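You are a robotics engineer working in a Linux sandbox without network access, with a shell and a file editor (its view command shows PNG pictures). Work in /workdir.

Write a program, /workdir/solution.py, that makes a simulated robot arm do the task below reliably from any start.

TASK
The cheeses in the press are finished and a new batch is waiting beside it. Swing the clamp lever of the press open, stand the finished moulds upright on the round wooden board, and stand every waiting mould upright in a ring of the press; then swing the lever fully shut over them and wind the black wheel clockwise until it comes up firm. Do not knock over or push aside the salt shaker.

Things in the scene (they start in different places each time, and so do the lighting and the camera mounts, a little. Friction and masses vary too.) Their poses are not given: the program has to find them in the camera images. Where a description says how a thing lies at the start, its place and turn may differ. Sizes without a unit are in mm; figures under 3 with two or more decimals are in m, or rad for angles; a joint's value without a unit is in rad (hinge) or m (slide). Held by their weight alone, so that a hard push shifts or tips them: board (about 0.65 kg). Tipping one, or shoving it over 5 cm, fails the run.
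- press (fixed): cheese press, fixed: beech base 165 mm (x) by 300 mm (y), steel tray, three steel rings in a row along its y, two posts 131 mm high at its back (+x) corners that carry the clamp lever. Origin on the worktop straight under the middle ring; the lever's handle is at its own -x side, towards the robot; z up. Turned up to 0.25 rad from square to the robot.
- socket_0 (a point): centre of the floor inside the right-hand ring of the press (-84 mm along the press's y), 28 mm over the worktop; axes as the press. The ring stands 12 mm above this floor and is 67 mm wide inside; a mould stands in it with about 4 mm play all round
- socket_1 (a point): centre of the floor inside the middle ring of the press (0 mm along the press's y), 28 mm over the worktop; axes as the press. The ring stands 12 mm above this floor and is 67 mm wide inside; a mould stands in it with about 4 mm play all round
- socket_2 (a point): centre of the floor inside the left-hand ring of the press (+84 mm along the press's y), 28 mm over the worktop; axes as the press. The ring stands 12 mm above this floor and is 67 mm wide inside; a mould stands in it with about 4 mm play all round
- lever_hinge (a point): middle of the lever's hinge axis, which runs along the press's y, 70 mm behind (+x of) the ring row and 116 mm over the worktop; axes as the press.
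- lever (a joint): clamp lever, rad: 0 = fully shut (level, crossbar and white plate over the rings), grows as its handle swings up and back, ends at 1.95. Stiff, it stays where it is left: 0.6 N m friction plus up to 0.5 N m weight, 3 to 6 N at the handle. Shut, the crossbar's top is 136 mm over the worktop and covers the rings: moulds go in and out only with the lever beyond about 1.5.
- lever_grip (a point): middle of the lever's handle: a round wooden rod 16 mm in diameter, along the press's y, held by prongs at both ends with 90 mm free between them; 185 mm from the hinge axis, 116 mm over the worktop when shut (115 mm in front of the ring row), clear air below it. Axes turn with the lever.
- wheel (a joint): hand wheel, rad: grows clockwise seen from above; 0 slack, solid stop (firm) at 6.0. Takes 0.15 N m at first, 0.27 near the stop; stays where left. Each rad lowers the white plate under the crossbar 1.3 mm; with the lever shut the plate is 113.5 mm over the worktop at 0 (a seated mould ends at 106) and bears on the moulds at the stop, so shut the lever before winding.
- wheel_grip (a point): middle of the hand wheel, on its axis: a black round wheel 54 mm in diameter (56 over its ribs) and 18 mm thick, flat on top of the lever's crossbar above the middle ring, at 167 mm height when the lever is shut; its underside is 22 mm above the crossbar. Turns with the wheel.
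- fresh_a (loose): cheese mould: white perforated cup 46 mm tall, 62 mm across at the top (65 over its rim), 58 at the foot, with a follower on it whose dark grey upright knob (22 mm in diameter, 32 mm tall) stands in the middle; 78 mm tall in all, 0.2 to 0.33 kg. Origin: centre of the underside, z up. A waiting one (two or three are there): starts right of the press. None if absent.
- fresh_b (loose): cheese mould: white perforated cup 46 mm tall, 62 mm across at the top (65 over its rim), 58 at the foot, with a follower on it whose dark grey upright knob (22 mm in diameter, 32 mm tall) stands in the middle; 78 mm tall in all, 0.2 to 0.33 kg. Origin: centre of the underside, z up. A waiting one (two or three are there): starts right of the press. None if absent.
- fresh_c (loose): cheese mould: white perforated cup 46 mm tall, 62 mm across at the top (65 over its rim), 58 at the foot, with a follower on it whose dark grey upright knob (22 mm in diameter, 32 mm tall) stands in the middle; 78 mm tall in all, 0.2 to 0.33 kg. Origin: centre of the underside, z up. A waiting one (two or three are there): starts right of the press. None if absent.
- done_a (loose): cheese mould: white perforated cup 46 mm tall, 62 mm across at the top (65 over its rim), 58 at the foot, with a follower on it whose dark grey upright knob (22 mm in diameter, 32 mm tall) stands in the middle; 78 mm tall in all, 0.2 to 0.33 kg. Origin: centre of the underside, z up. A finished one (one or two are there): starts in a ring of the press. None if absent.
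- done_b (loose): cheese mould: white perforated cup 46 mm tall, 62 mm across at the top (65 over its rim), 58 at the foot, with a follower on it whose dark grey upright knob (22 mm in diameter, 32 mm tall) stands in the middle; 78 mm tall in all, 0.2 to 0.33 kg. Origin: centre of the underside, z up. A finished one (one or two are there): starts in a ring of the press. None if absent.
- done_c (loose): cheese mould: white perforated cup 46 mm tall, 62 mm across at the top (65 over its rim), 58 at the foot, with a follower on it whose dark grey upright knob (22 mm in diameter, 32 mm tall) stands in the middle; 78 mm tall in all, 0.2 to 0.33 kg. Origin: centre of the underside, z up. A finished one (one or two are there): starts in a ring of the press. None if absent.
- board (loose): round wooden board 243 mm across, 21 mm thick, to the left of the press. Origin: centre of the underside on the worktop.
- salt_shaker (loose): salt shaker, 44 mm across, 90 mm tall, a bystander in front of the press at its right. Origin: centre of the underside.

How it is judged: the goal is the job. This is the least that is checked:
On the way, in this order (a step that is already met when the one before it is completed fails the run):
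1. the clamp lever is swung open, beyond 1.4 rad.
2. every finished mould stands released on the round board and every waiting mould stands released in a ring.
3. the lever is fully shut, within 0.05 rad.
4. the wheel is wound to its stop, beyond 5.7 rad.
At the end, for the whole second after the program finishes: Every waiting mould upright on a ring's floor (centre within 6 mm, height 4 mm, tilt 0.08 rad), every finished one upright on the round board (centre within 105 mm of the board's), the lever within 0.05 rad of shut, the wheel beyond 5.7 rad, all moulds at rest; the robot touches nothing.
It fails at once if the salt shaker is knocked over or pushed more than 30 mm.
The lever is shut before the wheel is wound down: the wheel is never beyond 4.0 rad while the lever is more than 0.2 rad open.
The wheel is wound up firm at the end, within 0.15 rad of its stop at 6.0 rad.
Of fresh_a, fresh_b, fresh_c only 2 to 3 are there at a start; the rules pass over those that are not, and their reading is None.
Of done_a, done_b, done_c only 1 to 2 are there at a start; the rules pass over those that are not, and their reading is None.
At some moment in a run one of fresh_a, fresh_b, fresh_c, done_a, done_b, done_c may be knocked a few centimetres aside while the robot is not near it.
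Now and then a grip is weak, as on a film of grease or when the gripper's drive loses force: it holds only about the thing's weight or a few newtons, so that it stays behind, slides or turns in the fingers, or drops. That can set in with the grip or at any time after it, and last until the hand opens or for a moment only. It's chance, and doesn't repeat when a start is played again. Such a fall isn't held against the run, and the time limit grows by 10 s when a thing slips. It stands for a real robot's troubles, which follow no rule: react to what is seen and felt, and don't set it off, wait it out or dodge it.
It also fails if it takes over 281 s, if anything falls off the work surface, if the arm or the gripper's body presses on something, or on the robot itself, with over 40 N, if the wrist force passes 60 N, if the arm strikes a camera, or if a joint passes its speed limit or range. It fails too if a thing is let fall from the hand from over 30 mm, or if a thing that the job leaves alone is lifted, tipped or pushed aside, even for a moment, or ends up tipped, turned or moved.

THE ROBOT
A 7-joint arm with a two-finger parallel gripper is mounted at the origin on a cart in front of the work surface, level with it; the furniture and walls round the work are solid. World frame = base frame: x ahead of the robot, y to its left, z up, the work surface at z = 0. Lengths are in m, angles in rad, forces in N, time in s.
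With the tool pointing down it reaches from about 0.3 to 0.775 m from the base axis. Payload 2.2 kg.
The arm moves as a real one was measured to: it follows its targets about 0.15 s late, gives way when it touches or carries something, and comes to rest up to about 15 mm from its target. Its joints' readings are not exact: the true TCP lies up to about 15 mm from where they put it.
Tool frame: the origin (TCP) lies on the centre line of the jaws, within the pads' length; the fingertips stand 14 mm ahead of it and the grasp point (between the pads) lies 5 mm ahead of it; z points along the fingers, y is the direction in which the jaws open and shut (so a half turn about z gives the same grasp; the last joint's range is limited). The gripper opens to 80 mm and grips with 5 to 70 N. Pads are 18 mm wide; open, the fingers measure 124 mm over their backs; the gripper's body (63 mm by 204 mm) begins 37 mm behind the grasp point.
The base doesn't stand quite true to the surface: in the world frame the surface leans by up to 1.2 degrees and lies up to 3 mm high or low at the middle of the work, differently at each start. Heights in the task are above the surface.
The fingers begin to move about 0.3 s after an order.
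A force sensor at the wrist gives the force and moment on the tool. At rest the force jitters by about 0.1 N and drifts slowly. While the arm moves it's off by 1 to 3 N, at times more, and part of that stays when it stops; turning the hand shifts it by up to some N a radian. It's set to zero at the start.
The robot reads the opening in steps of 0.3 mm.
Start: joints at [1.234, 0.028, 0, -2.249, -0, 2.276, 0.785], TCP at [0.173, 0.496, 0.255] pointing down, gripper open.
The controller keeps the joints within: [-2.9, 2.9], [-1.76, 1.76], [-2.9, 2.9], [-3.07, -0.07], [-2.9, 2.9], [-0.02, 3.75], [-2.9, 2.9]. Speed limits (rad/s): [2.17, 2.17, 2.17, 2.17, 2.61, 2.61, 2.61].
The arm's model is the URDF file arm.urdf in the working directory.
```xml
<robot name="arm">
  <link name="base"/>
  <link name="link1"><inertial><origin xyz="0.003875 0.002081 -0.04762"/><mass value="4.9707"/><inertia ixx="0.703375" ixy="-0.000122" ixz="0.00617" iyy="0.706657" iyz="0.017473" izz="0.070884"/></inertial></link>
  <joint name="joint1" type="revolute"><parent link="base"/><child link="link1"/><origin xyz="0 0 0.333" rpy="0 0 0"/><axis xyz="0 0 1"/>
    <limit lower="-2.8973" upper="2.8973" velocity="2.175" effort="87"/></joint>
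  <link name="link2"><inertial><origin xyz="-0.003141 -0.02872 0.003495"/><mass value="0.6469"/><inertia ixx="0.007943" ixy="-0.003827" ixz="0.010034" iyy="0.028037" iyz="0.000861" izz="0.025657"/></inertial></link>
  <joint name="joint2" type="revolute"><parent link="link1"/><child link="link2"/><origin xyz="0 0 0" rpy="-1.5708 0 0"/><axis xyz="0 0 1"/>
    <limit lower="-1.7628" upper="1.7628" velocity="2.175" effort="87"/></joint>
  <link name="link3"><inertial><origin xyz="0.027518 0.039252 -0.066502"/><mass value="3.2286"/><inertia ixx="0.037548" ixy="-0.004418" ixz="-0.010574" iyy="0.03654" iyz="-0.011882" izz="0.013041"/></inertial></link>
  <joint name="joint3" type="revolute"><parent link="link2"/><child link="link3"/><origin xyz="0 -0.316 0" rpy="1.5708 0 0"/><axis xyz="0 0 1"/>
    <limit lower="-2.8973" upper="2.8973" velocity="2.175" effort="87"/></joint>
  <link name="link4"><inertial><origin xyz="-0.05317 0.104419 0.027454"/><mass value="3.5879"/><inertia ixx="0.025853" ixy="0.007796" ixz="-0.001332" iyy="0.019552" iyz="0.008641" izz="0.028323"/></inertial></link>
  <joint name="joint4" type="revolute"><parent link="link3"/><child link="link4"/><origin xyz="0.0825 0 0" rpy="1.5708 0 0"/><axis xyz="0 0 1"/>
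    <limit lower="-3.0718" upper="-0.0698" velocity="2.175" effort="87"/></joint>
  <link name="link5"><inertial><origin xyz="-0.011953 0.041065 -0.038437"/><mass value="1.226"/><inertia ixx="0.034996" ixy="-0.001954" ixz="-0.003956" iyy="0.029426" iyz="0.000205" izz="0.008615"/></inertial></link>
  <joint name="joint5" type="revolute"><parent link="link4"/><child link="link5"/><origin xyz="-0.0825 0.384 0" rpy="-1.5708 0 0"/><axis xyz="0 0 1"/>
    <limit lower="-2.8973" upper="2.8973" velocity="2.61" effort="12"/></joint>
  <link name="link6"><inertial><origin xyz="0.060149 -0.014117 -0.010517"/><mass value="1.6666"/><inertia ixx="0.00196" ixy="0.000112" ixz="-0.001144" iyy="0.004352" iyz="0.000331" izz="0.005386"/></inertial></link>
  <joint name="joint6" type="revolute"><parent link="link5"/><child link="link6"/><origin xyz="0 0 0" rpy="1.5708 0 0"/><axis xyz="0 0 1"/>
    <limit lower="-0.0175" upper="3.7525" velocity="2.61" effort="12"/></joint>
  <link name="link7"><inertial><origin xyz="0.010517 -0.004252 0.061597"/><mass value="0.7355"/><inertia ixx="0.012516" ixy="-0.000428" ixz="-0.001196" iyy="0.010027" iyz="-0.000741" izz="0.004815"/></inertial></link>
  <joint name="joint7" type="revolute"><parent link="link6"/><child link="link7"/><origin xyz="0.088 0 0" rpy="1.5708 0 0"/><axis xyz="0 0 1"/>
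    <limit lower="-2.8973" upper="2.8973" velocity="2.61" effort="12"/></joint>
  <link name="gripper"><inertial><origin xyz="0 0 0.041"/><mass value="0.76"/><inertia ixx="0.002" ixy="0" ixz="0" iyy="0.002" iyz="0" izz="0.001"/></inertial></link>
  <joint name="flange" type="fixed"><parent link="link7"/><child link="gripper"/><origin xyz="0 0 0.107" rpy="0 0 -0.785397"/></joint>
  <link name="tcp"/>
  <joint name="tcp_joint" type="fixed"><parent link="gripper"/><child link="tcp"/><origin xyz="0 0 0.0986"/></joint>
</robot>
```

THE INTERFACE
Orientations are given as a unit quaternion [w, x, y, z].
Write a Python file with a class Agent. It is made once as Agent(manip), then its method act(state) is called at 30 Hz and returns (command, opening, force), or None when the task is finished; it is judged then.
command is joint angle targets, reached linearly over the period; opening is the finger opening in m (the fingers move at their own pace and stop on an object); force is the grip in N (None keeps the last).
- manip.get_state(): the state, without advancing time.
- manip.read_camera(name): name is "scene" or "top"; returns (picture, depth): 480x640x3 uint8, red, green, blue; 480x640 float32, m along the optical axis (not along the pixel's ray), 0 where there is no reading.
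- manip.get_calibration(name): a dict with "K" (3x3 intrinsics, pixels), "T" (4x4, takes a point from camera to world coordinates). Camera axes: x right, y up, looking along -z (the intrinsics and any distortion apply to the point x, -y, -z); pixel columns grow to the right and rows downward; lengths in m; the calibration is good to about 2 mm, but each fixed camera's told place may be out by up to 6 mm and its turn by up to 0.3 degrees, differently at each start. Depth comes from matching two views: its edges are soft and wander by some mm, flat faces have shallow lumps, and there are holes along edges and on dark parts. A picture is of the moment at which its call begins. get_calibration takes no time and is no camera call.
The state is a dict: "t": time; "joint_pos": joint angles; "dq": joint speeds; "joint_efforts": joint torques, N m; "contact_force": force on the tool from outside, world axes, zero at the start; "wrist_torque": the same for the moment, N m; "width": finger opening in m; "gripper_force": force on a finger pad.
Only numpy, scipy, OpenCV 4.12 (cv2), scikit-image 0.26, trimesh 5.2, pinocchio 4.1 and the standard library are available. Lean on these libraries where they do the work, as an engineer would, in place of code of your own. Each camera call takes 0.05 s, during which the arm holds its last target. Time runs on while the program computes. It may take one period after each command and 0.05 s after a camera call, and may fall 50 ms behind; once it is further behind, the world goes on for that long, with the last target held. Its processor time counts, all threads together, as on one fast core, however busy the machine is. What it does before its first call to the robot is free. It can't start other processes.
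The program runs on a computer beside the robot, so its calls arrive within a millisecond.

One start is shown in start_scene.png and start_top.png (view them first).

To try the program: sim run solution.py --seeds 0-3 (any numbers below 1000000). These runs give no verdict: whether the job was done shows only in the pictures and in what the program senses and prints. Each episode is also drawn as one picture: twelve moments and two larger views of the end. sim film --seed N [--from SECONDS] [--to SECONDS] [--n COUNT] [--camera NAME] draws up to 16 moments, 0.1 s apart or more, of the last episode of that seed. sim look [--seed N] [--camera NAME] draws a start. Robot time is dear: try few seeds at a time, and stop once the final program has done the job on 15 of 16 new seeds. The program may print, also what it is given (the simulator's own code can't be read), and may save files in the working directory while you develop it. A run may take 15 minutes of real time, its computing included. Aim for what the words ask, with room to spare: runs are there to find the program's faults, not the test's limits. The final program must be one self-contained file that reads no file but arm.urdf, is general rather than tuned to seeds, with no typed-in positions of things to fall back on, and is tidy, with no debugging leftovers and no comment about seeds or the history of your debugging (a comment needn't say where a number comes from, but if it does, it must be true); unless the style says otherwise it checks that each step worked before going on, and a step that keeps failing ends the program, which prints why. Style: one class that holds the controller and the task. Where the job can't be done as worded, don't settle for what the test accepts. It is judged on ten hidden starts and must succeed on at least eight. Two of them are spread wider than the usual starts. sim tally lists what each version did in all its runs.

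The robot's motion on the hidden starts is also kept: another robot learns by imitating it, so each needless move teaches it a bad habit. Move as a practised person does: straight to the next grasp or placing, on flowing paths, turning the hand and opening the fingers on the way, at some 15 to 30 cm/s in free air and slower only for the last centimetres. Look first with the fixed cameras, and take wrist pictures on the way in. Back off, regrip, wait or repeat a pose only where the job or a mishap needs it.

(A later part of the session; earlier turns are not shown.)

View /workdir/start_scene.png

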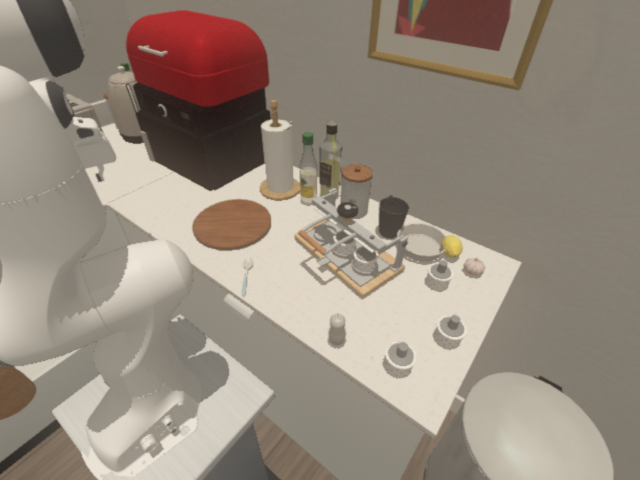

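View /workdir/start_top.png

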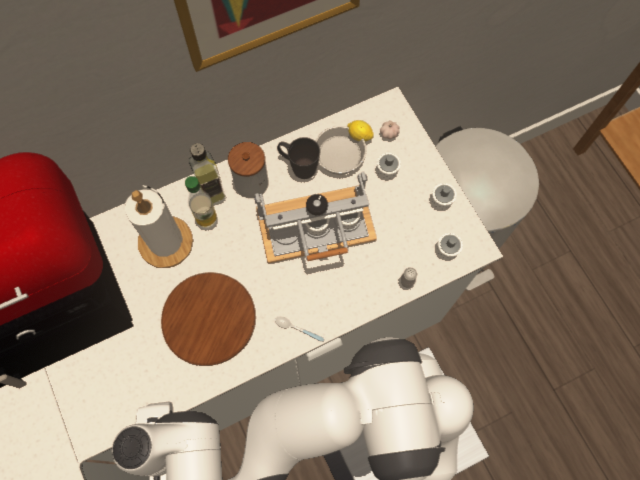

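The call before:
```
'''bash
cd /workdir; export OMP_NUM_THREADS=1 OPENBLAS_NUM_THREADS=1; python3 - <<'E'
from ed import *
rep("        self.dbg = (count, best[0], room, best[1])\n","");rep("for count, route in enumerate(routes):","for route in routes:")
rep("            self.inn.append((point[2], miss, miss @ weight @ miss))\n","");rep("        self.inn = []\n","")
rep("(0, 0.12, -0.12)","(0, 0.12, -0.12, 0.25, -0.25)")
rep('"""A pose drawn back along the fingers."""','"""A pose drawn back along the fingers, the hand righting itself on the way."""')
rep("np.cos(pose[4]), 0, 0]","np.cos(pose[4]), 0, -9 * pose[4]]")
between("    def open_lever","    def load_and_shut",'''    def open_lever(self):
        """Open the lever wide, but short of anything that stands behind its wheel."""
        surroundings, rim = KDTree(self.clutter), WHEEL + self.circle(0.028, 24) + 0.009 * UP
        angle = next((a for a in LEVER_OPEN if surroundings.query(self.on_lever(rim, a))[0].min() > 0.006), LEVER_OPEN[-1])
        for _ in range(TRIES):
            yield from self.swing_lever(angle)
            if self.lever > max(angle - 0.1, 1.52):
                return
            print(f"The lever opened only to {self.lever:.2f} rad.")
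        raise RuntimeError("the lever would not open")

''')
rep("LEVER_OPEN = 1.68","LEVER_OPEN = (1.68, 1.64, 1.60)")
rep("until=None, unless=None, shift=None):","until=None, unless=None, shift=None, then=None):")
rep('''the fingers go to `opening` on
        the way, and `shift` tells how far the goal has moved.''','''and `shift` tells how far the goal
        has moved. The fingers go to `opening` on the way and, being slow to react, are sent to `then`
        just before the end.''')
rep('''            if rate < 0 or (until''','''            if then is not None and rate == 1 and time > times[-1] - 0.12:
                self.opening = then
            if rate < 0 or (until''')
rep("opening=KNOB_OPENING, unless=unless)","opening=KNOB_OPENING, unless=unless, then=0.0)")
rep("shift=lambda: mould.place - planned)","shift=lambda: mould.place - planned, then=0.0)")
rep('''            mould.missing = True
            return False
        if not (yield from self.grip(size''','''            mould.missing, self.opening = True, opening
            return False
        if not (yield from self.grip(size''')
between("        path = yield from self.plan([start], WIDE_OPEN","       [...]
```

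```bash
cd /workdir; sed -n 255,640p solution.py
```

```text
"""Change the cheeses in a press: open the lever, swap the moulds, shut it, wind the wheel.

Positions are in the work frame: the scene camera's world, levelled so that the worktop is z = 0.
A hand pose is (x, y, z, yaw, lean). The arm stays in one vertical plane (joints 3 and 5 at zero)
and lean tips the fingers away from the base in that plane. The errors of the joint readings and
of the camera's mount are estimated on the way, from where the scene camera sees the hand.
"""
from collections import deque
from itertools import product
from types import SimpleNamespace

import cv2
import numpy as np
import pinocchio as pin
from scipy import ndimage
from scipy.optimize import least_squares, minimize
from scipy.spatial import KDTree
from scipy.spatial.transform import Rotation

# Motion
PERIOD = 1 / 30
LAG = 0.1
SPEED, CREEP, ACCELERATION = 0.28, 0.035, 0.8
EASING = np.linspace(0, 0.15, 6)                     # targets are averaged over these delays
POSE_SCALE = np.array([1, 1, 1, 0.18, 0.25])        # path length per unit of each pose coordinate
ANGLE_ROWS = np.array([[1, 0, 0, 0, 0, 0, -1], [0, -1, 0, 1, 0, 1, 0],      # yaw, lean
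                       [0, 0, 1, 0, 0, 0, 0], [0, 0, 0, 0, 1, 0, 0]], float)
MARGIN = 0.016                                      # clearance wanted along a path
TRIES = 4
UP = np.array([0.0, 0.0, 1.0])
CELL = 0.005                                        # of height maps

# How the arm follows its joint targets, fitted to its recorded motion
JOINT_STIFFNESS, FLANGE_STIFFNESS = np.array([40, 30, 50, 25, 35, 25, 10]), np.repeat([700, 14.5], 3)
JOINT_DAMPING, FLANGE_DAMPING = np.array([4, 6, 5, 5, 3, 2, 1]), np.repeat([37, 2], 3)
JOINT_FRICTION = np.array([1.05, 0.95, 0.55, 0.85, 0.8, 0.95, 0.43])
ROTOR_INERTIA, EXTRA_MASS, MOULD_MASS = 0.1, 0.25, 0.26
USUAL_JOINT_ERRORS = np.array([0.002, 0.005, 0.002, -0.009, 0.012, -0.013, 0.005])

# Hand, in the tool frame
GRASP_POINT = 0.005
SENSOR_TO_TCP = 0.1
KNOB_OPENING, WIDE_OPEN = 0.05, 0.08
PATCH = np.array([-0.0325, 0.0587, -0.1203])       # dark patch on the wrist housing
FLANK_X = -0.018                                    # flat side of the gripper's body

# Press, in its own frame
SOCKETS = np.array([[0, y, 0.028] for y in (-0.084, 0, 0.084)])
RING_HEIGHT = 0.012
HINGE = np.array([0.070, 0, 0.116])
HANDLE = np.array([-0.115, 0, 0.116])
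WHEEL = np.array([0, 0, 0.167])
LEVER_OPEN = (1.68, 1.64, 1.60)
WHEEL_TRAVEL = 6.0

# Moulds and board
RIM_HEIGHT, RIM_RADIUS, MOULD_HEIGHT = 0.046, 0.0325, 0.078
KNOB_GRIP = 0.068                                   # TCP over the underside of a gripped mould
KNOB_SIZE, CUP_SIZE, MOULD_MIDDLE = 0.022, 0.062, 0.027
BOARD_RADIUS, BOARD_HEIGHT = 0.1215, 0.021


class Agent:
    def __init__(self, manip):
        self.model = pin.buildModelFromUrdf("arm.urdf")
        self.model.gravity = pin.Motion.Zero()      # the arm carries its own weight
        self.data = self.model.createData()
        self.flange = self.model.getFrameId("gripper")
        self.tcp = self.model.getFrameId("tcp")
        self.manip = manip
        self.state = None
        self.cameras = {}
        self.level = np.eye(4)              # base frame to work frame
        # Kalman filter over 7 joint offsets and the shift and turn of the scene camera.
        self.errors = np.r_[USUAL_JOINT_ERRORS, np.zeros(6)]
        self.errors_cov = np.diag(np.repeat([0.006, 0.004, 0.003], [7, 3, 3]) ** 2)
        self.errors_used = self.errors.copy()   # follows self.errors smoothly
        self.target = None
        self.targets = deque(maxlen=6)      # recent (time, *target)
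        self.trim = np.zeros(5)             # integral action against sag and joint friction
        self.touching = False
        self.wrenches = deque(maxlen=8)
        self.joints = self.command = None
        self.speeds, self.accelerations = np.zeros(7), np.zeros(7)
        self.opening, self.grip_force = WIDE_OPEN, 20.0
        self.press = self.board = self.clutter = self.bare_spots = None
        self.lever = self.wheel = 0.0
        self.moulds = []                    # each has a place, and an axis unless it is known to stand upright
        self.held, self.held_axis = None, UP
        self.task = self.run()

    def act(self, state):
        self.state = state
        self.wrenches.append(np.r_[state["contact_force"], state["wrist_torque"]])
        try:
            next(self.task)
        except StopIteration:
            return None
        except RuntimeError as reason:
            print(f"Stopped at {state['t']:.1f} s: {reason}")
            return None
        return self.servo(), self.opening, self.grip_force

    # ---------------------------------------------------------------- the task

    def run(self):
        self.survey()
        self.joints = self.command = np.array(self.state["joint_pos"])
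        self.target = self.hand_pose()
        self.targets.append(np.r_[self.now() - PERIOD, self.target])
        yield from self.open_lever()
        yield from self.load_and_shut()
        yield from self.wind_wheel()
        yield from self.follow([self.exit_pose()])
        yield from self.arrange_moulds()
        if self.target[2] < WHEEL[2]:
            yield from self.follow([self.exit_pose()])
        yield from self.wait(0.2)
        print("Done: moulds changed, lever shut, wheel firm.")

    # ---------------------------------------------------------------- lever

    def open_lever(self):
        """Open the lever wide, but short of anything that stands behind its wheel."""
        surroundings, rim = KDTree(self.clutter), WHEEL + self.circle(0.028, 24) + 0.009 * UP
        angle = next((a for a in LEVER_OPEN if surroundings.query(self.on_lever(rim, a))[0].min() > 0.006), LEVER_OPEN[-1])
        for _ in range(TRIES):
            yield from self.swing_lever(angle)
            if self.lever > max(angle - 0.1, 1.52):
                return
            print(f"The lever opened only to {self.lever:.2f} rad.")
        raise RuntimeError("the lever would not open")

    def load_and_shut(self):
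        for _ in range(TRIES):
            yield from self.arrange_moulds()
            yield from self.swing_lever(-0.08, unless=self.astray)
            if self.lever < 0.035:
                return
            print(f"The lever is still {self.lever:.2f} rad open.")
        raise RuntimeError("the lever would not shut")

    def handle_pose(self, angle):
        """Jaws across the handle, the hand leaning back so that its body clears the wheel."""
        x, y, z = self.on_lever(HANDLE, angle)
        pose = np.array([x, y, z, self.press[2] + np.pi / 2, np.interp(angle, [0.1, 1.6], [0.44, 0.0])])
        return self.backed_off(pose, GRASP_POINT - 0.003)

    def swing_lever(self, angle, unless=None):
        """Take the handle, swing it to an angle or to its stop, let go and see where it is."""
        grasp = self.handle_pose(self.lever)
        path = yield from self.plan([grasp], KNOB_OPENING)
        if (yield from self.follow(path, creep=0.008, looks=(0.2, 0.08), opening=KNOB_OPENING, unless=unless, then=0.0)):
            return
        if (yield from self.grip(0.016, 16.0)):
            unloaded = self.wrench()

            def blocked():
                load = self.wrench(2) - unloaded
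                at_stop = angle < 0 and load[2] > 9 and self.hand_pose()[2] < HANDLE[2] + 0.015
                return at_stop or np.linalg.norm(load[:3]) > 28 or self.state["width"] < 0.008

            arc = [self.handle_pose(a) for a in np.linspace(self.lever, angle, 16)[1:]]
            self.touching = True
            if (yield from self.follow(arc, speed=0.18, creep=0.022 if angle < 0 else 0, until=blocked)):
                yield from self.relax()
            yield from self.wait(0.15)
        view = yield from self.release(KNOB_OPENING)
        self.lever = self.lever_angle(view)

    # ---------------------------------------------------------------- moulds

    def arrange_moulds(self):
        """Move moulds until both cameras show each of them where it belongs."""
        checked = False
        while True:
            yield from self.recover_missing()
            astray = self.astray()
            if not astray and checked:
                return
            checked = not astray
            if checked:
                self.track_moulds(self.picture("top"), precise=False)
                continue
            mould = min(astray, key=lambda m: (m.fresh, -self.in_press(m.place)[1]))
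            mould.tries += 1
            if mould.tries > 2 * TRIES:
                raise RuntimeError("a mould could not be brought to its place")
            if mould.axis is not None:
                yield from self.stand_up(mould)
            else:
                turns = (0, 0.4, -0.4, 0.8, 1.2, 1.6, -0.8, -1.2)
                grasps = [np.r_[mould.place + KNOB_GRIP * UP, self.press[2] + turn, 0] for turn in turns]
                if (yield from self.pick(mould, grasps)):
                    yield from self.put_down(mould)
            self.held, self.held_axis = None, UP

    def astray(self):
        return [mould for mould in self.moulds if mould.missing or mould.axis is not None or not self.is_home(mould)]

    def is_home(self, mould):
        if mould.fresh:
            return np.linalg.norm(self.on_press(SOCKETS) - mould.place, axis=1).min() < 0.009
        return self.distance(mould.place, self.board) < BOARD_RADIUS - RIM_RADIUS

    def home_for(self, mould):
        """Where a mould should go: the farthest free ring, or a free spot near the board's middle."""
        others = [other for other in self.moulds if other is not mould]
        if mould.fresh:
            spots = self.on_press(SOCKETS[[2, 1, 0] if sum(m.fresh for m in others) == 2 else [2, 0, 1]])
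            room = 0.06
        else:
            shifts = [[0, 0.04, 0], [0, -0.04, 0]] if any(not m.fresh for m in others) else [[0, 0, 0]]
            spots = self.board + np.vstack([shifts, self.circle(0.06, 12), self.circle(0.08, 12)])
            room = 0.073
        gaps = [min([room] + [self.distance(spot, other.place) for other in others]) for spot in spots]
        return spots[np.argmax(gaps)]

    def pick(self, mould, grasps, size=KNOB_SIZE, opening=KNOB_OPENING):
        """Grip a mould in one of the poses. False if it has moved or the grip is empty."""
        planned = mould.place.copy()
        path = yield from self.plan(grasps, opening, mould)

        def gone():
            return mould.missing or np.linalg.norm(mould.place - planned) > 0.012

        stopped = yield from self.follow(path, creep=0.006, looks=(0.12,), opening=opening, until=self.bumped,
                                         unless=gone, shift=lambda: mould.place - planned, then=0.0)
        if gone() or (stopped and self.hand_pose()[2] > path[-1][2] + 0.005):
            print("A mould is not where it was.")
            mould.missing, self.opening = True, opening
            return False
        if not (yield from self.grip(size, 45.0)):
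            print("The fingers missed a mould.")
            yield from self.release(WIDE_OPEN)
            mould.missing = True
            return False
        self.held = mould
        return True

    def put_down(self, mould):
        """Carry the gripped mould home, set it down by feel and let go."""
        pose = self.hand_pose()
        offset = self.placed((0, 0, -pose[3]), pose[:3] - mould.place) * [1, 0, 1]  # the jaws centre it sideways
        home = self.home_for(mould)
        yaws = self.press[2] + np.array([0, 0.15, -0.15] if mould.fresh else [0.4, 0, 0.8, 1.2])
        goals = [np.r_[home + self.placed((0, 0, yaw), offset), yaw, 0] for yaw in yaws]
        path = yield from self.plan(goals, self.state["width"], mould)
        seated, looks = path.pop(), (0.12,)
        for attempt in range(TRIES + 1):
            load = yield from self.lower(path, seated, 0.02 if mould.fresh else 0.01, looks)
            pose = self.hand_pose()
            high, aside = pose[2] - seated[2], self.distance(pose, seated)
            if load is None:
                print("A mould has slipped from the fingers.")
                mould.missing = high > 0.01 or aside > 0.015
                break
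            if high > 0.028 or aside > 0.015:
                if attempt > 1:
                    raise RuntimeError("the carried mould keeps running into something")
                path = (yield from self.plan([seated], self.state["width"], mould))[:-1]
                continue
            if not mould.fresh or high < RING_HEIGHT / 2 or self.is_seated(home):
                break
            # The moment tells on which side the mould has come down on the ring.
            print("A mould met the edge of its ring.")
            contact = np.array([-load[4], load[3]]) - load[:2] * (SENSOR_TO_TCP + KNOB_GRIP)
            seated[:2] -= 0.004 * contact / np.linalg.norm(contact)
            above = np.r_[self.target[:2], pose[2] + 0.006, seated[3:]]
            yield from self.follow([above, np.r_[seated[:2], above[2:]]])
            yield from self.wait(0.3)
            path, looks = [], ()
        else:
            mould.missing = True
        mould.place = np.r_[pose[:2], self.floor_under(pose)] if mould.missing else home
        self.held = None
        yield from self.release(KNOB_OPENING)

    def stand_up(self, mould):
        """Stand a fallen or tilted mould on a bare spot, taking it by the knob or else by the cup.

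        The hand turns the knob towards the base and then leans, which raises the knob until the
        mould settles on its foot by itself.
        """
        tilt, heading = np.arccos(mould.axis[2]), np.arctan2(mould.axis[1], mould.axis[0])
        print(f"Standing up a mould that is tilted by {tilt:.1f} rad.")
        lean = -np.clip(tilt - 0.45, 0, 1.1)
        bearing = np.arctan2(mould.place[1], mould.place[0])
        turn = (heading - bearing) % (2 * np.pi) - np.pi if tilt > 0.2 else 0.0
        half_turn = np.pi if turn < -1.3 else 0.0
        yaw = bearing + turn + half_turn
        holds, obstacles = [], self.obstacles(mould)
        for length, size, opening in [(0.066, KNOB_SIZE, KNOB_OPENING), (0.033, CUP_SIZE, WIDE_OPEN)][:1 + (tilt > 1)]:
            point = mould.place + length * mould.axis + 0.008 * np.sin(tilt) * UP
            grasps = [np.r_[point, yaw + skew, 0] for skew in (0, 0.12, -0.12, 0.25, -0.25)]
            room = max(self.clearance(grasp[None], opening, obstacles) for grasp in grasps)
            holds.append((min(room, 0.001), length, (grasps, size, opening)))
        _, length, hold = max(holds, key=lambda hold: hold[0])
        if not (yield from self.pick(mould, *hold)):
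            return
        self.held_axis = self.placed((0, 0, -yaw), mould.axis)
        height = length * np.cos(tilt + lean) + RIM_RADIUS * np.sin(tilt + lean) + 0.004
        spots = sorted(self.bare_spots, key=lambda spot: self.distance(spot, mould.place))
        goals = [np.array([x, y, z + height, np.arctan2(y, x) + half_turn, lean]) for x, y, z in spots
< truncated lines 305-852 >
...ross).mean(1)
                    for offset, weight in ((-0.011, -1), (-0.005, 1), (0.005, 1), (0.011, -1)))
        rough = angles[ndimage.gaussian_filter1d(present, 2).argmax()]
        return angles[np.where(np.abs(angles - rough) < 0.07, ridge, -np.inf).argmax()]

    def wheel_angle(self, view):
        """The wheel's angle from its white mark, which points along the press's x when slack."""
        angles = np.arange(-0.2, WHEEL_TRAVEL, 0.04)
        spokes = self.placed(self.grid([0], [0], -angles), self.grid(np.arange(0.012, 0.023, 0.002), [0], [0.176]))
        return angles[self.sample(view, view.shade, self.on_lever(spokes, self.lever)).mean(1).argmax()]

    def find_board(self, view):
        pixels = np.mgrid[:480:2, :640:2][::-1].transpose(1, 2, 0)
        points = self.unproject(view, pixels, view.depth[::2, ::2])
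        wooden = (self.woodiness(view)[::2, ::2] > 0.2) & (np.abs(points[..., 2] - 0.015) < 0.02)
        wooden &= (self.in_press(points)[..., 1] > 0.16) & (points[..., 0] > 0.2)
        labels, count = ndimage.label(ndimage.binary_opening(ndimage.binary_fill_holes(wooden), iterations=2))
        if count:
            blob = labels == 1 + np.bincount(labels.ravel())[1:].argmax()
            outline = self.at_height(view, pixels[blob & ~ndimage.binary_erosion(blob)], BOARD_HEIGHT)
            fit = least_squares(lambda c: self.distance(outline, c) - BOARD_RADIUS, outline[:, :2].mean(0),
                                loss="soft_l1", f_scale=0.004)
            if np.median(np.abs(fit.fun)) < 0.012:
                return np.r_[fit.x, BOARD_HEIGHT]
        raise RuntimeError("cannot find the board")

    def find_bare_spots(self, views):
        """Places near the robot where both cameras see the worktop flat and evenly light."""
        spots = self.grid(np.arange(0.3, 0.52, 0.025), np.arange(-0.4, 0.41, 0.025), [0])
        patch = self.grid(*[np.arange(-0.054, 0.055, 0.006)] * 2, [0])
        patches = spots[:, None] + patch[np.linalg.norm(patch, axis=1) < 0.056]
        bare = self.floor_under(spots, 0.06) == 0
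        for view in views.values():
            bare &= np.mean(np.abs(self.depth_gap(view, patches)) < 0.014, 1) > 0.95
            bare &= np.ptp(self.sample(view, view.shade, patches), axis=1) < 0.14
        return spots[bare]

    def ring_is_filled(self, views, socket):
        """Whether the front of a mould shows under the shut lever."""
        front = socket + self.placed((0, 0, self.press[2]), self.grid([-0.03], [-0.008, 0, 0.008], [0.036, 0.042]))
        gaps = np.concatenate([self.depth_gap(view, front) for view in views.values()])
        return np.sum(np.abs(gaps) < 0.018) > np.sum(gaps > 0.022)

    def find_moulds(self, view):
        """Places of the upright moulds in a view, clearest first."""
        heights, corner = self.height_map(view, 0.11)
        found = []
        for floor in (0.0, SOCKETS[0, 2]):
            likely = self.cover(np.abs(heights - floor - RIM_HEIGHT - 0.008) < 0.018, 0.03) > 0.3
            places = np.c_[corner + np.argwhere(likely) * CELL, np.full(likely.sum(), floor)]
            scores = np.zeros_like(heights)
            scores[likely] = self.rim_score(view, places)
            found += [(scores[tuple(peak)], self.fit_mould(view, np.r_[corner + peak * CELL, floor], 0.003))
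                      for peak in self.peaks(scores, 0.35)]
        places = []
        for _, place in sorted(found, key=lambda fit: -fit[0]):
            if place is not None and all(self.distance(place, other) > 0.05 for other in places):
                places.append(place)
        return places

    def rim_score(self, view, places):
        """How clearly a white rim round a grey follower shows over each place, up to about 1."""
        sight = view.camera.T[:3, 3] - places
        frames = np.stack([places[..., 0], places[..., 1], np.arctan2(sight[..., 1], sight[..., 0])], -1)
        ways = self.circle(1.0, 32)
        ways = ways[ways[:, 0] > -0.85]                 # the knob hides the far side
        near, weights = ways[:, 0] > 0.3, np.where(ways[:, 0] > -0.3, 1.0, 0.5)
        lift = places[..., None, :] * [0, 0, 1] + [0, 0, RIM_HEIGHT]
        follower, rim, wall = (self.sample(view, view.shade, self.placed(frames, ring) + lift)
                               for ring in (0.024 * ways, 0.030 * ways, 0.036 * ways[near]))
        return (np.tanh((rim - follower) / 0.25) @ weights / weights.sum()
                + 0.15 * np.tanh((rim[..., near] - wall) / 0.4).mean(-1))

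    def fit_mould(self, view, guess, reach):
        """The place of the mould whose rim shows within reach of the guess, or None."""
        def misfit(shift):
            return -self.rim_score(view, guess + 0.001 * shift @ np.eye(2, 3))

        steps = np.arange(-reach, reach + 0.001, 0.003) * 1000
        shifts = self.grid(steps, steps)
        shift = shifts[misfit(shifts).argmin()]
        for step in (1.0, 0.3):
            shifts = shift + step * self.grid(range(-2, 3), range(-2, 3))
            shift = shifts[misfit(shifts).argmin()]
        centre = guess + np.r_[0.001 * shift, RIM_HEIGHT]
        pixel, depth = self.project(view, centre)
        sight = view.camera.T[:3, 3] - centre
        ring = self.circle(0.022, 32)
        follower, knob = (-sight[2] / depth * self.depth_gap(view, centre + points)
                          for points in (ring[ring @ sight > 0], self.circle(0.005, 6) + [0, 0, 0.022]))
        follower = follower[np.isfinite(follower)]
        if misfit(shift) > -0.55 or len(follower) < 8 or follower.std() > 0.012:
            return None
        if np.sum(knob < np.median(follower) - 0.022) > 3:
            return None
        floor = guess[2] + np.median(follower) - 0.002
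        for height in (0.0, BOARD_HEIGHT, SOCKETS[0, 2]):
            place = self.at_height(view, pixel, height + RIM_HEIGHT) - [0, 0, RIM_HEIGHT]
            if self.floor_under(place) == height and abs(floor - height) < max(0.007, 0.008 * depth):
                return place
        place = self.at_height(view, pixel, floor + RIM_HEIGHT) - [0, 0, RIM_HEIGHT]
        return place if self.floor_under(place) > BOARD_HEIGHT and 0.028 < floor < 0.046 else None   # on a ring's edge

    def find_toppled(self, view, near):
        """(place, axis) of a mould that lies or leans, fitted to the unexplained points round a spot."""
        points = self.cloud(view, 1)
        points = points[(points[:, 2] < 0.115) & (points[:, 0] > 0.29) & (self.distance(points, near) < 0.4)]
        points = points[points[:, 2] > np.maximum(self.floor_under(points, 0.02) + 0.02, 0.028)]
        known = np.vstack([self.clutter, self.on_press(self.grid([0.07], [-0.138, 0.138], np.arange(0.04, 0.13, 0.01)))])
        points = points[KDTree(known).query(points)[0] > 0.018]
        for mould in self.moulds:
            points = points if mould.missing else points[self.distance(points, mould.place) > 0.039]
        crowd = KDTree(points).query_ball_point(points, 0.03, return_length=True)
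        if crowd.max(initial=0) < 110:
            return None
        centre = points[crowd.argmax()]
        points = points[self.distance(points, centre) < 0.075]
        centre = np.r_[points[:, :2].mean(0), np.percentile(points[:, 2], 90) - 0.028]
        points = points[::1 + len(points) // 150]
        skin = np.vstack([self.circle(0.026, 8) + [0, 0, z] for z in (-0.022, 0.014)]
                         + [self.circle(0.005, 3) + [0, 0, z] for z in (0.028, 0.036, 0.044)])

        def poses(change):
            return centre + 0.001 * change[..., :3], Rotation.from_euler("ZY", 0.03 * change[..., 3:]).as_matrix()

        def misfit(change):
            middle, axes = poses(change)
            local = (points - middle[..., None, :]) @ axes
            radius, height = np.hypot(local[..., 0], local[..., 1]), local[..., 2] + MOULD_MIDDLE
            outside = np.minimum(np.maximum(radius - 0.0305, np.abs(height - 0.023) - 0.023),
                                 np.maximum(radius - 0.011, np.abs(height - 0.062) - 0.016))
            seen_through = np.nan_to_num(self.depth_gap(view, middle[..., None, :] + skin @ np.swapaxes(axes, -1, -2)))
            knob = middle[..., None, :] + np.array([[0.032], [0.038], [0.044]]) * axes[..., None, :, 2]
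            across = np.cross(axes[..., None, :, 2], knob - view.camera.T[:3, 3])
            across /= np.linalg.norm(across, axis=-1, keepdims=True)
            darker = sum(np.tanh(3 * (self.sample(view, view.shade, knob + side * 0.015 * across)
                                      - self.sample(view, view.shade, knob + side * 0.007 * across))) for side in (-1, 1))
            return (np.tanh((outside / 0.007) ** 2).mean(-1) + 0.5 * np.clip(seen_through / 0.02, 0, 1).mean(-1)
                    - 0.05 * darker.mean(-1))

        fits = []
        for tilt in (0.3, 0.9, 1.55):
            changes = self.grid([-7, 0, 7], [-7, 0, 7], [-8, 0] if tilt < 1 else [0], np.arange(16) * np.pi / 8 / 0.03, [tilt / 0.03])
            fits.append(self.polish(misfit, changes[misfit(changes).argmin()], 4))
        best = min(fits, key=misfit)
        middle, axes = poses(best)
        return (middle - MOULD_MIDDLE * axes[:, 2], axes[:, 2]) if misfit(best) < 0.33 else None

    def floor_under(self, places, border=0.0):
        """Height of the press's tray, the board or the worktop under places."""
        x, y, _ = np.moveaxis(self.in_press(places), -1, 0)
        return np.select([(abs(x - 0.007) < 0.083 + border) & (abs(y) < 0.15 + border),
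                          self.distance(places, self.board) < BOARD_RADIUS + border], [SOCKETS[0, 2], BOARD_HEIGHT], 0.0)

    # ---------------------------------------------------------------- camera geometry

    def picture(self, name):
        colour, depth = self.manip.read_camera(name)
        shade = cv2.log(cv2.cvtColor(colour, cv2.COLOR_RGB2GRAY).astype(np.float32) + 10)
        return SimpleNamespace(camera=self.cameras[name], colour=colour, shade=shade,
                               depth=np.where(depth > 0, depth, np.float32("nan")))

    @staticmethod
    def woodiness(view):
        """How much redder than blue each pixel is, against the tint of the light."""
        sparse = view.colour[::8, ::8].reshape(-1, 3)
        brightness = sparse.min(1)
        white = np.median(sparse[brightness >= np.percentile(brightness, 88)], 0).astype(np.float32)
        red, blue = view.colour[..., 0] / white[0], view.colour[..., 2] / white[2]
        return cv2.GaussianBlur((red - blue) / (red + blue + 0.1), (0, 0), 0.6)

    @staticmethod
    def project(view, points):
        """Pixels (column, row) and depths of points."""
        K, T = view.camera.K, view.camera.T
        seen = ((points - T[:3, 3]) @ T[:3, :3] * [1, -1, -1]) @ K.T
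        return seen[..., :2] / seen[..., 2:], seen[..., 2]

    @staticmethod
    def unproject(view, pixels, depth):
        K, T = view.camera.K, view.camera.T
        to_ray = T[:3, :3] * [1, -1, -1] @ np.linalg.inv(K)
        return T[:3, 3] + (pixels @ to_ray[:, :2].T + to_ray[:, 2]) * np.asarray(depth)[..., None]

    def at_height(self, view, pixels, height):
        eye = view.camera.T[:3, 3]
        rays = self.unproject(view, pixels, 1.0) - eye
        return eye + rays * (height - eye[2]) / rays[..., 2:]

    def sample(self, view, image, points, order=1):
        pixels = self.project(view, points)[0]
        return ndimage.map_coordinates(image, [pixels[..., 1], pixels[..., 0]], order=order, mode="nearest")

    def depth_gap(self, view, points):
        """How far behind each point the seen surface lies: negative if hidden, nan if unknown."""
        return self.sample(view, view.depth, points, order=0) - self.project(view, points)[1]

    def cloud(self, view, stride):
        """The seen points within the arm's reach."""
        pixels = np.mgrid[:480:stride, :640:stride][::-1].reshape(2, -1).T
        points = self.unproject(view, pixels, view.depth[::stride, ::stride].ravel())
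        return points[(points[:, 0] > 0.2) & (np.hypot(points[:, 0], points[:, 1]) < 0.89) & (points[:, 2] > -0.04)]

    def height_map(self, view, ceiling):
        """Highest point under a ceiling in each cell, indexed [x, y], and the place of the first cell."""
        corner = np.array([0.2, -0.9])
        points = self.cloud(view, 1)
        points = points[points[:, 2] < ceiling]
        heights = np.zeros((round(0.7 / CELL), round(1.8 / CELL)))
        np.maximum.at(heights, tuple(np.round((points[:, :2] - corner) / CELL).astype(int).T), points[:, 2])
        return heights, corner

    @staticmethod
    def cover(layer, radius):
        """How much of each cell's surroundings a layer covers."""
        return cv2.GaussianBlur(layer.astype(np.float32), (0, 0), 0.6 * radius / CELL)

    @staticmethod
    def peaks(scores, least):
        return np.argwhere((scores > least) & (scores == cv2.dilate(scores, np.ones((7, 7)))))

    # ---------------------------------------------------------------- plain geometry

    @staticmethod
    def grid(*axes):
        return np.stack(np.meshgrid(*axes, indexing="ij"), -1).reshape(-1, len(axes))

    @staticmethod
    def circle(radius, count):
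        angles = np.arange(count) * 2 * np.pi / count
        return radius * np.c_[np.cos(angles), np.sin(angles), np.zeros(count)]

    @staticmethod
    def distance(a, b):
        """Horizontal distance."""
        return np.hypot(a[..., 0] - b[..., 0], a[..., 1] - b[..., 1])

    @staticmethod
    def placed(frames, points):
        """Points given in one or several frames (x, y, yaw), in the work frame."""
        x, y, yaw = np.moveaxis(np.asarray(frames, float), -1, 0)
        if np.ndim(x):
            x, y, yaw = x[:, None], y[:, None], yaw[:, None]
        flat = x + 1j * y + (points[..., 0] + 1j * points[..., 1]) * np.exp(1j * yaw)
        return np.stack([flat.real, flat.imag, np.broadcast_to(points[..., 2], flat.shape)], -1)

    def on_press(self, points):
        return self.placed(self.press, points)

    def in_press(self, points):
        return self.placed((0, 0, -self.press[2]), points[..., :3] - np.r_[self.press[:2], 0])

    def on_lever(self, points, angles):
        """Where points of the shut lever are when it is opened by one or several angles."""
        x, y, z = np.moveaxis(points - HINGE, -1, 0)
        swung = np.multiply.outer(np.exp(-1j * np.asarray(angles)), x + 1j * z)
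        return self.on_press(HINGE + np.stack([swung.real, np.broadcast_to(y, swung.shape), swung.imag], -1))

    @staticmethod
    def polish(misfit, start, step=1):
        simplex = start + step * np.vstack([np.zeros(len(start)), np.eye(len(start))])
        return minimize(misfit, start, method="Nelder-Mead",
                        options={"initial_simplex": simplex, "xatol": 0.15 * step, "fatol": 1.0}).x
solution.py:696:14: local variable 'image_axes' is assigned to but never used
```

```text
                print("A mould has slipped from the fingers.")
                mould.missing = high > 0.01 or aside > 0.015
                break
            if high > 0.028 or aside > 0.015:
                if attempt > 1:
                    raise RuntimeError("the carried mould keeps running into something")
                path = (yield from self.plan([seated], self.state["width"], mould))[:-1]
                continue
            if not mould.fresh or high < RING_HEIGHT / 2 or self.is_seated(home):
                break
            # The moment tells on which side the mould has come down on the ring.
            print("A mould met the edge of its ring.")
            contact = np.array([-load[4], load[3]]) - load[:2] * (SENSOR_TO_TCP + KNOB_GRIP)
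            seated[:2] -= 0.004 * contact / np.linalg.norm(contact)
            above = np.r_[self.target[:2], pose[2] + 0.006, seated[3:]]
            yield from self.follow([above, np.r_[seated[:2], above[2:]]])
            yield from self.wait(0.3)
            path, looks = [], ()
        else:
            mould.missing = True
        mould.place = np.r_[pose[:2], self.floor_under(pose)] if mould.missing else home
        self.held = None
        yield from self.release(KNOB_OPENING)

    def stand_up(self, mould):
        """Stand a fallen or tilted mould on a bare spot, taking it by the knob or else by the cup.

        The hand turns the knob towards the base and then leans, which raises the knob until the
        mould settles on its foot by itself.
        """
        tilt, heading = np.arccos(mould.axis[2]), np.arctan2(mould.axis[1], mould.axis[0])
        print(f"Standing up a mould that is tilted by {tilt:.1f} rad.")
        lean = -np.clip(tilt - 0.45, 0, 1.1)
        bearing = np.arctan2(mould.place[1], mould.place[0])
        turn = (heading - bearing) % (2 * np.pi) - np.pi if tilt > 0.2 else 0.0
        half_turn = np.pi if turn < -1.3 else 0.0
        yaw = bearing + turn + half_turn
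        holds, obstacles = [], self.obstacles(mould)
        for length, size, opening in [(0.066, KNOB_SIZE, KNOB_OPENING), (0.033, CUP_SIZE, WIDE_OPEN)][:1 + (tilt > 1)]:
            point = mould.place + length * mould.axis + 0.008 * np.sin(tilt) * UP
            grasps = [np.r_[point, yaw + skew, 0] for skew in (0, 0.12, -0.12, 0.25, -0.25)]
            room = max(self.clearance(grasp[None], opening, obstacles) for grasp in grasps)
            holds.append((min(room, 0.001), length, (grasps, size, opening)))
        _, length, hold = max(holds, key=lambda hold: hold[0])
        if not (yield from self.pick(mould, *hold)):
            return
        self.held_axis = self.placed((0, 0, -yaw), mould.axis)
        height = length * np.cos(tilt + lean) + RIM_RADIUS * np.sin(tilt + lean) + 0.004
        spots = sorted(self.bare_spots, key=lambda spot: self.distance(spot, mould.place))
        goals = [np.array([x, y, z + height, np.arctan2(y, x) + half_turn, lean]) for x, y, z in spots
                 if np.hypot(x, y) < 0.7 + 0.14 * lean]
        path = yield from self.plan(goals, WIDE_OPEN, mould)
        seated = path.pop()
        load = yield from self.lower(path, seated, 0.02, speed=0.2)
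        if load is not None and self.hand_pose()[2] > seated[2] + 0.025:
            raise RuntimeError("the carried mould ran into something")
        mould.place, mould.missing, self.held = np.r_[self.target[:2], self.floor_under(self.target)], True, None
        yield from self.release(WIDE_OPEN)
        yield from self.follow([self.exit_pose(), np.r_[self.exit_pose()[:2], 0.2, seated[3] - half_turn / 2, 0]])

    def lower(self, path, seated, slow, looks=(), speed=SPEED):
        """Follow a path down to a pose, slowly for the last `slow` metres, until the held mould
        bears on something. Returns the load on the hand then, or None if the mould is lost."""
        unloaded, beyond = self.wrench(), 0.012

        def stopped():
            nonlocal unloaded
            pose = self.hand_pose()
            self.touching = pose[2] < seated[2] + slow and self.distance(pose, seated) < 0.015
            if not self.touching:
                unloaded = self.wrench()
            return self.state["width"] < 0.012 or self.wrench(2)[2] - unloaded[2] > (4 if self.touching else 9)

        path = [*path, seated - [0, 0, beyond, 0, 0]]
        ended = yield from self.follow(path, speed, creep=slow + beyond, looks=looks, until=stopped)
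        if not (ended or (yield from self.wait(0.3, until=stopped))) or self.state["width"] < 0.012:
            self.touching = False
            return None
        yield from self.wait(0.07)
        load = self.wrench(2) - unloaded
        yield from self.relax(np.array([0, 0, 1, 0, 0]))
        return load

    def is_seated(self, socket):
        place = self.fit_mould(self.picture("scene"), socket, 0.021)
        return place is not None and np.linalg.norm(place - socket) < 0.007

    def track_moulds(self, view, precise=True):
        """Update the places of the moulds in sight; mark those that are seen to be gone."""
        for mould in self.moulds:
            covered = self.lever < 1 and self.floor_under(mould.place) > BOARD_HEIGHT
            at_hand = mould is self.held or np.linalg.norm(mould.place + KNOB_GRIP * UP - self.target[:3]) < 0.03
            if covered or at_hand or mould.missing or mould.axis is not None:
                continue
            gaps = self.depth_gap(view, mould.place + self.circle(0.024, 16) + RIM_HEIGHT * UP)
            if np.mean(gaps > -0.045) < 0.75:
                continue
            place = self.fit_mould(view, mould.place, 0.021)
            if place is None:
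                mould.missing = np.mean(gaps > 0.025) > 0.25
            elif self.distance(place, mould.place) > (0 if precise and not self.is_home(mould) else 0.014):
                mould.place = place

    def recover_missing(self):
        """Find moulds that were dropped or knocked aside, moving the hand out of the way if need be."""
        for mould in self.moulds:
            for attempt in range(TRIES + 1):
                if not mould.missing:
                    break
                if attempt:
                    aside = self.on_press(np.array([-0.12, 0.28 * (-1) ** attempt, 0])) if attempt > 1 else self.target
                    goal = np.r_[aside[:2], max(self.target[2], 0.2), self.target[3] if attempt == 1 else 0, 0]
                    yield from self.follow((yield from self.plan([goal], KNOB_OPENING, approach=0)))
                yield from self.search(mould)
            if mould.missing:
                raise RuntimeError("a mould cannot be found")

    def search(self, mould):
        """Watch a missing mould until two sightings agree, which shows that it is at rest."""
        knob = None
        for _ in range(2 * TRIES):
            sighting = self.sight(mould)
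            if sighting is None:
                return
            mould.place, mould.axis = sighting
            before, knob = knob, mould.place + RIM_HEIGHT * (UP if mould.axis is None else mould.axis)
            if before is not None and np.linalg.norm(knob - before) < 0.003:
                mould.missing = False
                return
            yield from self.wait(0.15 if mould.axis is None else 0.4)

    def sight(self, mould):
        """(place, axis) of a missing mould, or None. Fallen ones are sought only with the hand raised."""
        known = [other.place for other in self.moulds if not other.missing]
        views = []
        for name in ("scene", "top"):
            views.append(self.picture(name))
            places = [place for place in self.find_moulds(views[-1])
                      if all(self.distance(place, other) > 0.04 for other in known)]
            if places:
                place = min(places, key=lambda place: self.distance(place, mould.place))
                may_be_perched = mould.fresh and self.floor_under(place) > BOARD_HEIGHT
                return place, UP if may_be_perched else None
        if self.target[2] < 0.19:
            return None
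        return self.find_toppled(views[0], mould.place) or self.find_toppled(views[1], mould.place)

    # ---------------------------------------------------------------- wheel

    def wind_wheel(self):
        """Turn the wheel clockwise in strokes of about half a turn until it comes up firm."""
        stroke = 3.3
        start = np.r_[self.on_press(WHEEL) + [0, 0, GRASP_POINT], self.press[2] + np.pi / 2, 0]
        at_wheel = False
        for _ in range(2 + TRIES):
            if at_wheel:
                yield from self.follow([start], then=0.0)
            else:
                path = yield from self.plan([start], WIDE_OPEN, approach=0.045)
                yield from self.follow(path, creep=0.006, looks=(0.07,), opening=WIDE_OPEN, then=0.0)
            unloaded = self.wrench()
            at_wheel = yield from self.grip(0.054, 40.0)
            if not at_wheel:
                print("The fingers missed the wheel.")
                yield from self.release(WIDE_OPEN)
                continue
            yaw = self.hand_pose()[3]
            brisk = np.clip(WHEEL_TRAVEL - 0.3 - self.wheel, 0, stroke)
            self.touching = True
            firm = yield from self.follow([self.target - [0, 0, 0, stroke, 0]], creep_speed=0.1,
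                                          creep=(stroke - brisk) * POSE_SCALE[3],
                                          until=lambda: self.wrench(2)[5] - unloaded[5] > 0.6, then=WIDE_OPEN)
            if firm:
                yield from self.wait(0.1)
                yield from self.relax()
            yield from self.release(WIDE_OPEN)
            self.wheel += yaw - self.hand_pose()[3]
            if firm:
                if self.wheel < WHEEL_TRAVEL - 0.6:
                    raise RuntimeError(f"the wheel jammed at {self.wheel:.1f} rad")
                return
        raise RuntimeError("the wheel did not come up firm")

    # ---------------------------------------------------------------- gripper

    def grip(self, size, force):
        """Close the fingers; whether they stopped on something of the given size."""
        self.opening, self.grip_force = 0.0, force
        widths = deque(maxlen=4)

        def closed():
            widths.append(self.state["width"])
            self.touching = widths[-1] < size + 0.008
            return self.touching and len(widths) == 4 and np.ptp(widths) < 0.0005

        yield from self.wait(1.8, until=closed)
        return abs(self.state["width"] - size) < 0.005

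    def release(self, opening):
        """Open the fingers, and take a picture while they finish."""
        clear = min(self.state["width"] + 0.012, opening - 0.003)
        self.opening = opening
        if not (yield from self.wait(2.0, until=lambda: self.state["width"] > clear)):
            raise RuntimeError("the fingers would not open")
        self.touching = False
        return (yield from self.look())

    # ---------------------------------------------------------------- paths

    @staticmethod
    def backed_off(pose, length):
        """A pose drawn back along the fingers, the hand righting itself on the way."""
        outward = pose[:2] / np.linalg.norm(pose[:2])
        return pose + length * np.r_[-np.sin(pose[4]) * outward, np.cos(pose[4]), 0, -9 * pose[4]]

    def exit_pose(self):
        return self.backed_off(self.target, 0.05)

    def plan(self, goals, opening, mould=None, approach=0.055):
        """The shortest of a few routes to one of the goals that keeps clear of everything."""
        obstacles = self.obstacles(mould)
        start = self.target
        if self.clearance(start[None], WIDE_OPEN, self.obstacles(None)) < 0.04 or self.held:
            leave = self.exit_pose()
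        else:
            leave = start
        room = [min(self.clearance(goal[None], opening, obstacles), MARGIN) for goal in goals]
        goals = [goal for goal, gap in zip(goals, room) if gap > max(room) - 0.001][:2]
        routes = []
        for goal, height, front in product(goals, (0, 0.16, 0.205, 0.25, 0.32), (None, -0.02, -0.07)):
            first, last = leave.copy(), goal + [0, 0, approach, 0, 0] if self.held else self.backed_off(goal, approach)
            first[2], last[2] = max(first[2], height), max(last[2], height)
            vias = []
            if front is not None:
                # Pass in front of the lever, with the hand as it is at the end nearer to the press.
                inner, outer = sorted([first, last], key=lambda p: abs(self.in_press(p)[1]) + p[2])
                y = self.in_press(outer)[1]
                vias = [np.r_[self.on_press(np.array([front, np.clip(y, -0.22, 0.22), outer[2]])), inner[3:]]]
            routes.append(np.array([start, first, *vias, last, goal]))
        routes.sort(key=lambda r: np.linalg.norm(np.diff(r, axis=0) * POSE_SCALE, axis=1).sum())
        best = (-np.inf, None)
        for route in routes:
            poses, along = self.rounded(route, 0.02)
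            inner = (along > 0.045) & (along < along[-1] - 0.045)
            gap = self.clearance(poses[inner], opening, obstacles) if inner.any() else MARGIN
            if gap > best[0] + 0.001:
                best = (gap, route)
            if gap >= MARGIN:
                break
        if best[0] < 0:
            raise RuntimeError("there is no clear path for the hand")
        yield
        return list(best[1][1:])

    def obstacles(self, ignored):
        """Points on the surroundings, the press and the standing moulds."""
        span = np.linspace(-0.14, 0.14, 15)
        lever = np.vstack([self.grid([-0.022, 0.022], span, [0.112, 0.136]),
                           self.grid(np.arange(-0.115, -0.02, 0.02), [-0.052, 0.052], [0.11, 0.128]),
                           self.grid([-0.115], span[5:10], [0.108, 0.124]),
                           self.grid([0.04], [-0.135, 0.135], [0.11, 0.13]),
                           self.circle(0.028, 10) + [0, 0, 0.176]])
        fixed = np.vstack([self.grid([0.058, 0.082], [-0.146, -0.13, 0.13, 0.146], np.arange(0.031, 0.14, 0.02)),
                           self.grid([-0.075, 0.08], span, [0.026]), self.grid([-0.05, 0, 0.05], [-0.14, 0.14], [0.026]),
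                           self.grid([-0.03, 0.03], span[1:-1], [0.04])])
        shape = np.vstack([self.circle(RIM_RADIUS, 12) + [0, 0, RIM_HEIGHT], self.circle(0.011, 4) + [0, 0, MOULD_HEIGHT]])
        return np.vstack([self.clutter, self.on_lever(lever, self.lever), self.on_press(fixed)]
                         + [mould.place + shape for mould in self.moulds if mould is not ignored and not mould.missing])

    def clearance(self, poses, opening, obstacles):
        """Least distance from the hand, and the mould it holds, to the obstacles over some poses."""
        centres = np.array([[0, 0, 0.01], [0, 0, 0.068], [0, -0.045, 0.12], [0, 0, 0.2]])
        halves = np.array([[0.011, opening / 2 + 0.018, 0.024], [0.032, 0.102, 0.036],  # fingers, body
                           [0.038, 0.045, 0.02], [0.047, 0.047, 0.1]])                  # housing, wrist
        least = np.inf
        reach = 0.15 + 0.25 * np.abs(poses[:, 4]).max()
        low, high = poses[:, :3].min(0) - [reach, reach, 0.12], poses[:, :3].max(0) + [reach, reach, 0.4]
        obstacles = obstacles[((obstacles > low) & (obstacles < high)).all(1)]
        for x, y, z, yaw, lean in poses:
            bearing = np.arctan2(y, x)
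            axes = pin.rpy.rpyToMatrix(0, -lean, bearing) @ pin.rpy.rpyToMatrix(0, 0, yaw - bearing)
            local = (obstacles - [x, y, z]) @ axes
            local = local[(np.abs(local[:, 0]) < 0.09) & (np.abs(local[:, 1]) < 0.15)]
            least = (np.abs(local[:, None] - centres) - halves).max(2).min(initial=least)
            if self.held:
                along = local @ self.held_axis
                beside = np.linalg.norm(local - along[:, None] * self.held_axis, axis=1) - RIM_RADIUS
                least = np.max([beside, along, -along - KNOB_GRIP - 0.005], 0).min(initial=least)
        return least

    @staticmethod
    def rounded(route, spacing):
        """Evenly spaced poses along a route with its corners rounded, and the distance to each."""
        points = np.array(route) * POSE_SCALE
        points = points[np.r_[True, np.linalg.norm(np.diff(points, axis=0), axis=1) > 1e-6]]
        lengths = np.linalg.norm(np.diff(points, axis=0), axis=1)
        pieces, t = [points[:1]], np.linspace(0, 1, 40)[:, None]
        for i in range(1, len(points) - 1):
            cuts = np.minimum(lengths[i - 1:i + 1] / 2, min(0.08, lengths[i - 1:i + 1].min()))
            before = (points[i - 1] - points[i]) * cuts[0] / lengths[i - 1]
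            after = (points[i + 1] - points[i]) * cuts[1] / lengths[i]
            pieces.append(points[i] + (1 - t) ** 2 * before + t ** 2 * after)
        curve = np.vstack(pieces + [points[-1:]])
        along = np.r_[0, np.linalg.norm(np.diff(curve, axis=0), axis=1).cumsum()]
        even = np.linspace(0, max(along[-1], 1e-5), max(5, int(along[-1] / spacing)))
        return np.column_stack([np.interp(even, along, column) for column in curve.T]) / POSE_SCALE, even

    def follow(self, path, speed=SPEED, creep=0.0, creep_speed=CREEP, looks=(), opening=None,
               until=None, unless=None, shift=None, then=None):
        """Move smoothly through the poses of a path; True if the move was cut short.

        `until` stops the move at once and `unless` brakes it. The last `creep` metres are slow.
        Pictures are taken at the distances `looks` from the end, and `shift` tells how far the goal
        has moved. The fingers go to `opening` on the way and, being slow to react, are sent to `then`
        just before the end.
        """
        poses, along = self.rounded([self.target, *path], 0.002)
        step, left = along[1], along[-1] - along
        bend = np.linalg.norm(np.diff(poses * POSE_SCALE, 2, axis=0), axis=1) / step ** 2
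        squared = np.r_[0, ACCELERATION / (bend + 1e-9), 0].clip(max=np.where(left < creep, creep_speed, speed) ** 2)
        ramp = 2 * ACCELERATION * along
        speeds = np.sqrt(np.minimum(np.minimum.accumulate(squared - ramp) + ramp,
                                    np.minimum.accumulate((squared + ramp)[::-1])[::-1] - ramp).clip(0))
        times = np.r_[0, np.cumsum(2 * step / (speeds[1:] + speeds[:-1]))]
        if opening is not None:
            self.opening = opening
        looks, looking, moved = list(looks), iter(()), np.zeros(5)
        time, rate, clock = 0.0, 1.0, self.now()
        while time < times[-1] + EASING[-1] / 2:
            remaining = np.interp(time - EASING.mean(), times, left)
            if looks and remaining < looks[0]:
                looks, looking = [mark for mark in looks if mark < remaining - 0.02], self.look()
            next(looking, None)
            if rate < 1 or (unless and unless()):
                rate -= 4 * PERIOD
            elif shift:
                moved[:3] += 0.2 * (shift() - moved[:3])
            if then is not None and rate == 1 and time > times[-1] - 0.12:
                self.opening = then
            if rate < 0 or (until and until()):
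                return True
            time, clock = time + rate * np.clip(self.now() - clock, PERIOD, 0.09), self.now()
            self.target = np.array([np.interp(time - EASING, times, column).mean() for column in poses.T]) + moved
            yield
        return rate < 1

    def wait(self, seconds, until=None):
        for _ in range(round(seconds / PERIOD)):
            if until and until():
                return True
            yield
        return False

    def relax(self, axes=1):
        """Stop pressing: bring the target most of the way back to where the hand is."""
        step = 0.2 * axes * (self.hand_pose() - self.target)
        for _ in range(3):
            self.target = self.target + step
            yield

    # ---------------------------------------------------------------- arm

    def now(self):
        return self.manip.get_state()["t"]

    def wrench(self, ticks=6):
        return np.mean(list(self.wrenches)[-ticks:], 0)

    def bumped(self):
        """Whether something has just pushed the hand upwards."""
        return self.wrench(2)[2] - self.wrenches[0][2] > 10

    def tool(self, joints, errors):
        """The tool's frame in the work frame, and its twist per unit of each error."""
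        jacobian = pin.computeFrameJacobian(self.model, self.data, joints + errors[:7], self.tcp, pin.LOCAL_WORLD_ALIGNED)
        eye = self.cameras["scene"].T[:3, 3]
        turn = pin.exp3(errors[10:])
        frame = (pin.SE3(turn, errors[7:10] + eye - turn @ eye) * pin.SE3(self.level)
                 * pin.updateFramePlacement(self.model, self.data, self.tcp))
        mount = np.eye(6)
        mount[:3, 3:] = pin.skew(eye - frame.translation)
        return frame, np.hstack([jacobian, mount])

    def pose_of(self, joints):
        frame, twists = self.tool(joints, self.errors_used)
        angles = ANGLE_ROWS @ joints + [np.pi / 4, 0, 0, 0]
```

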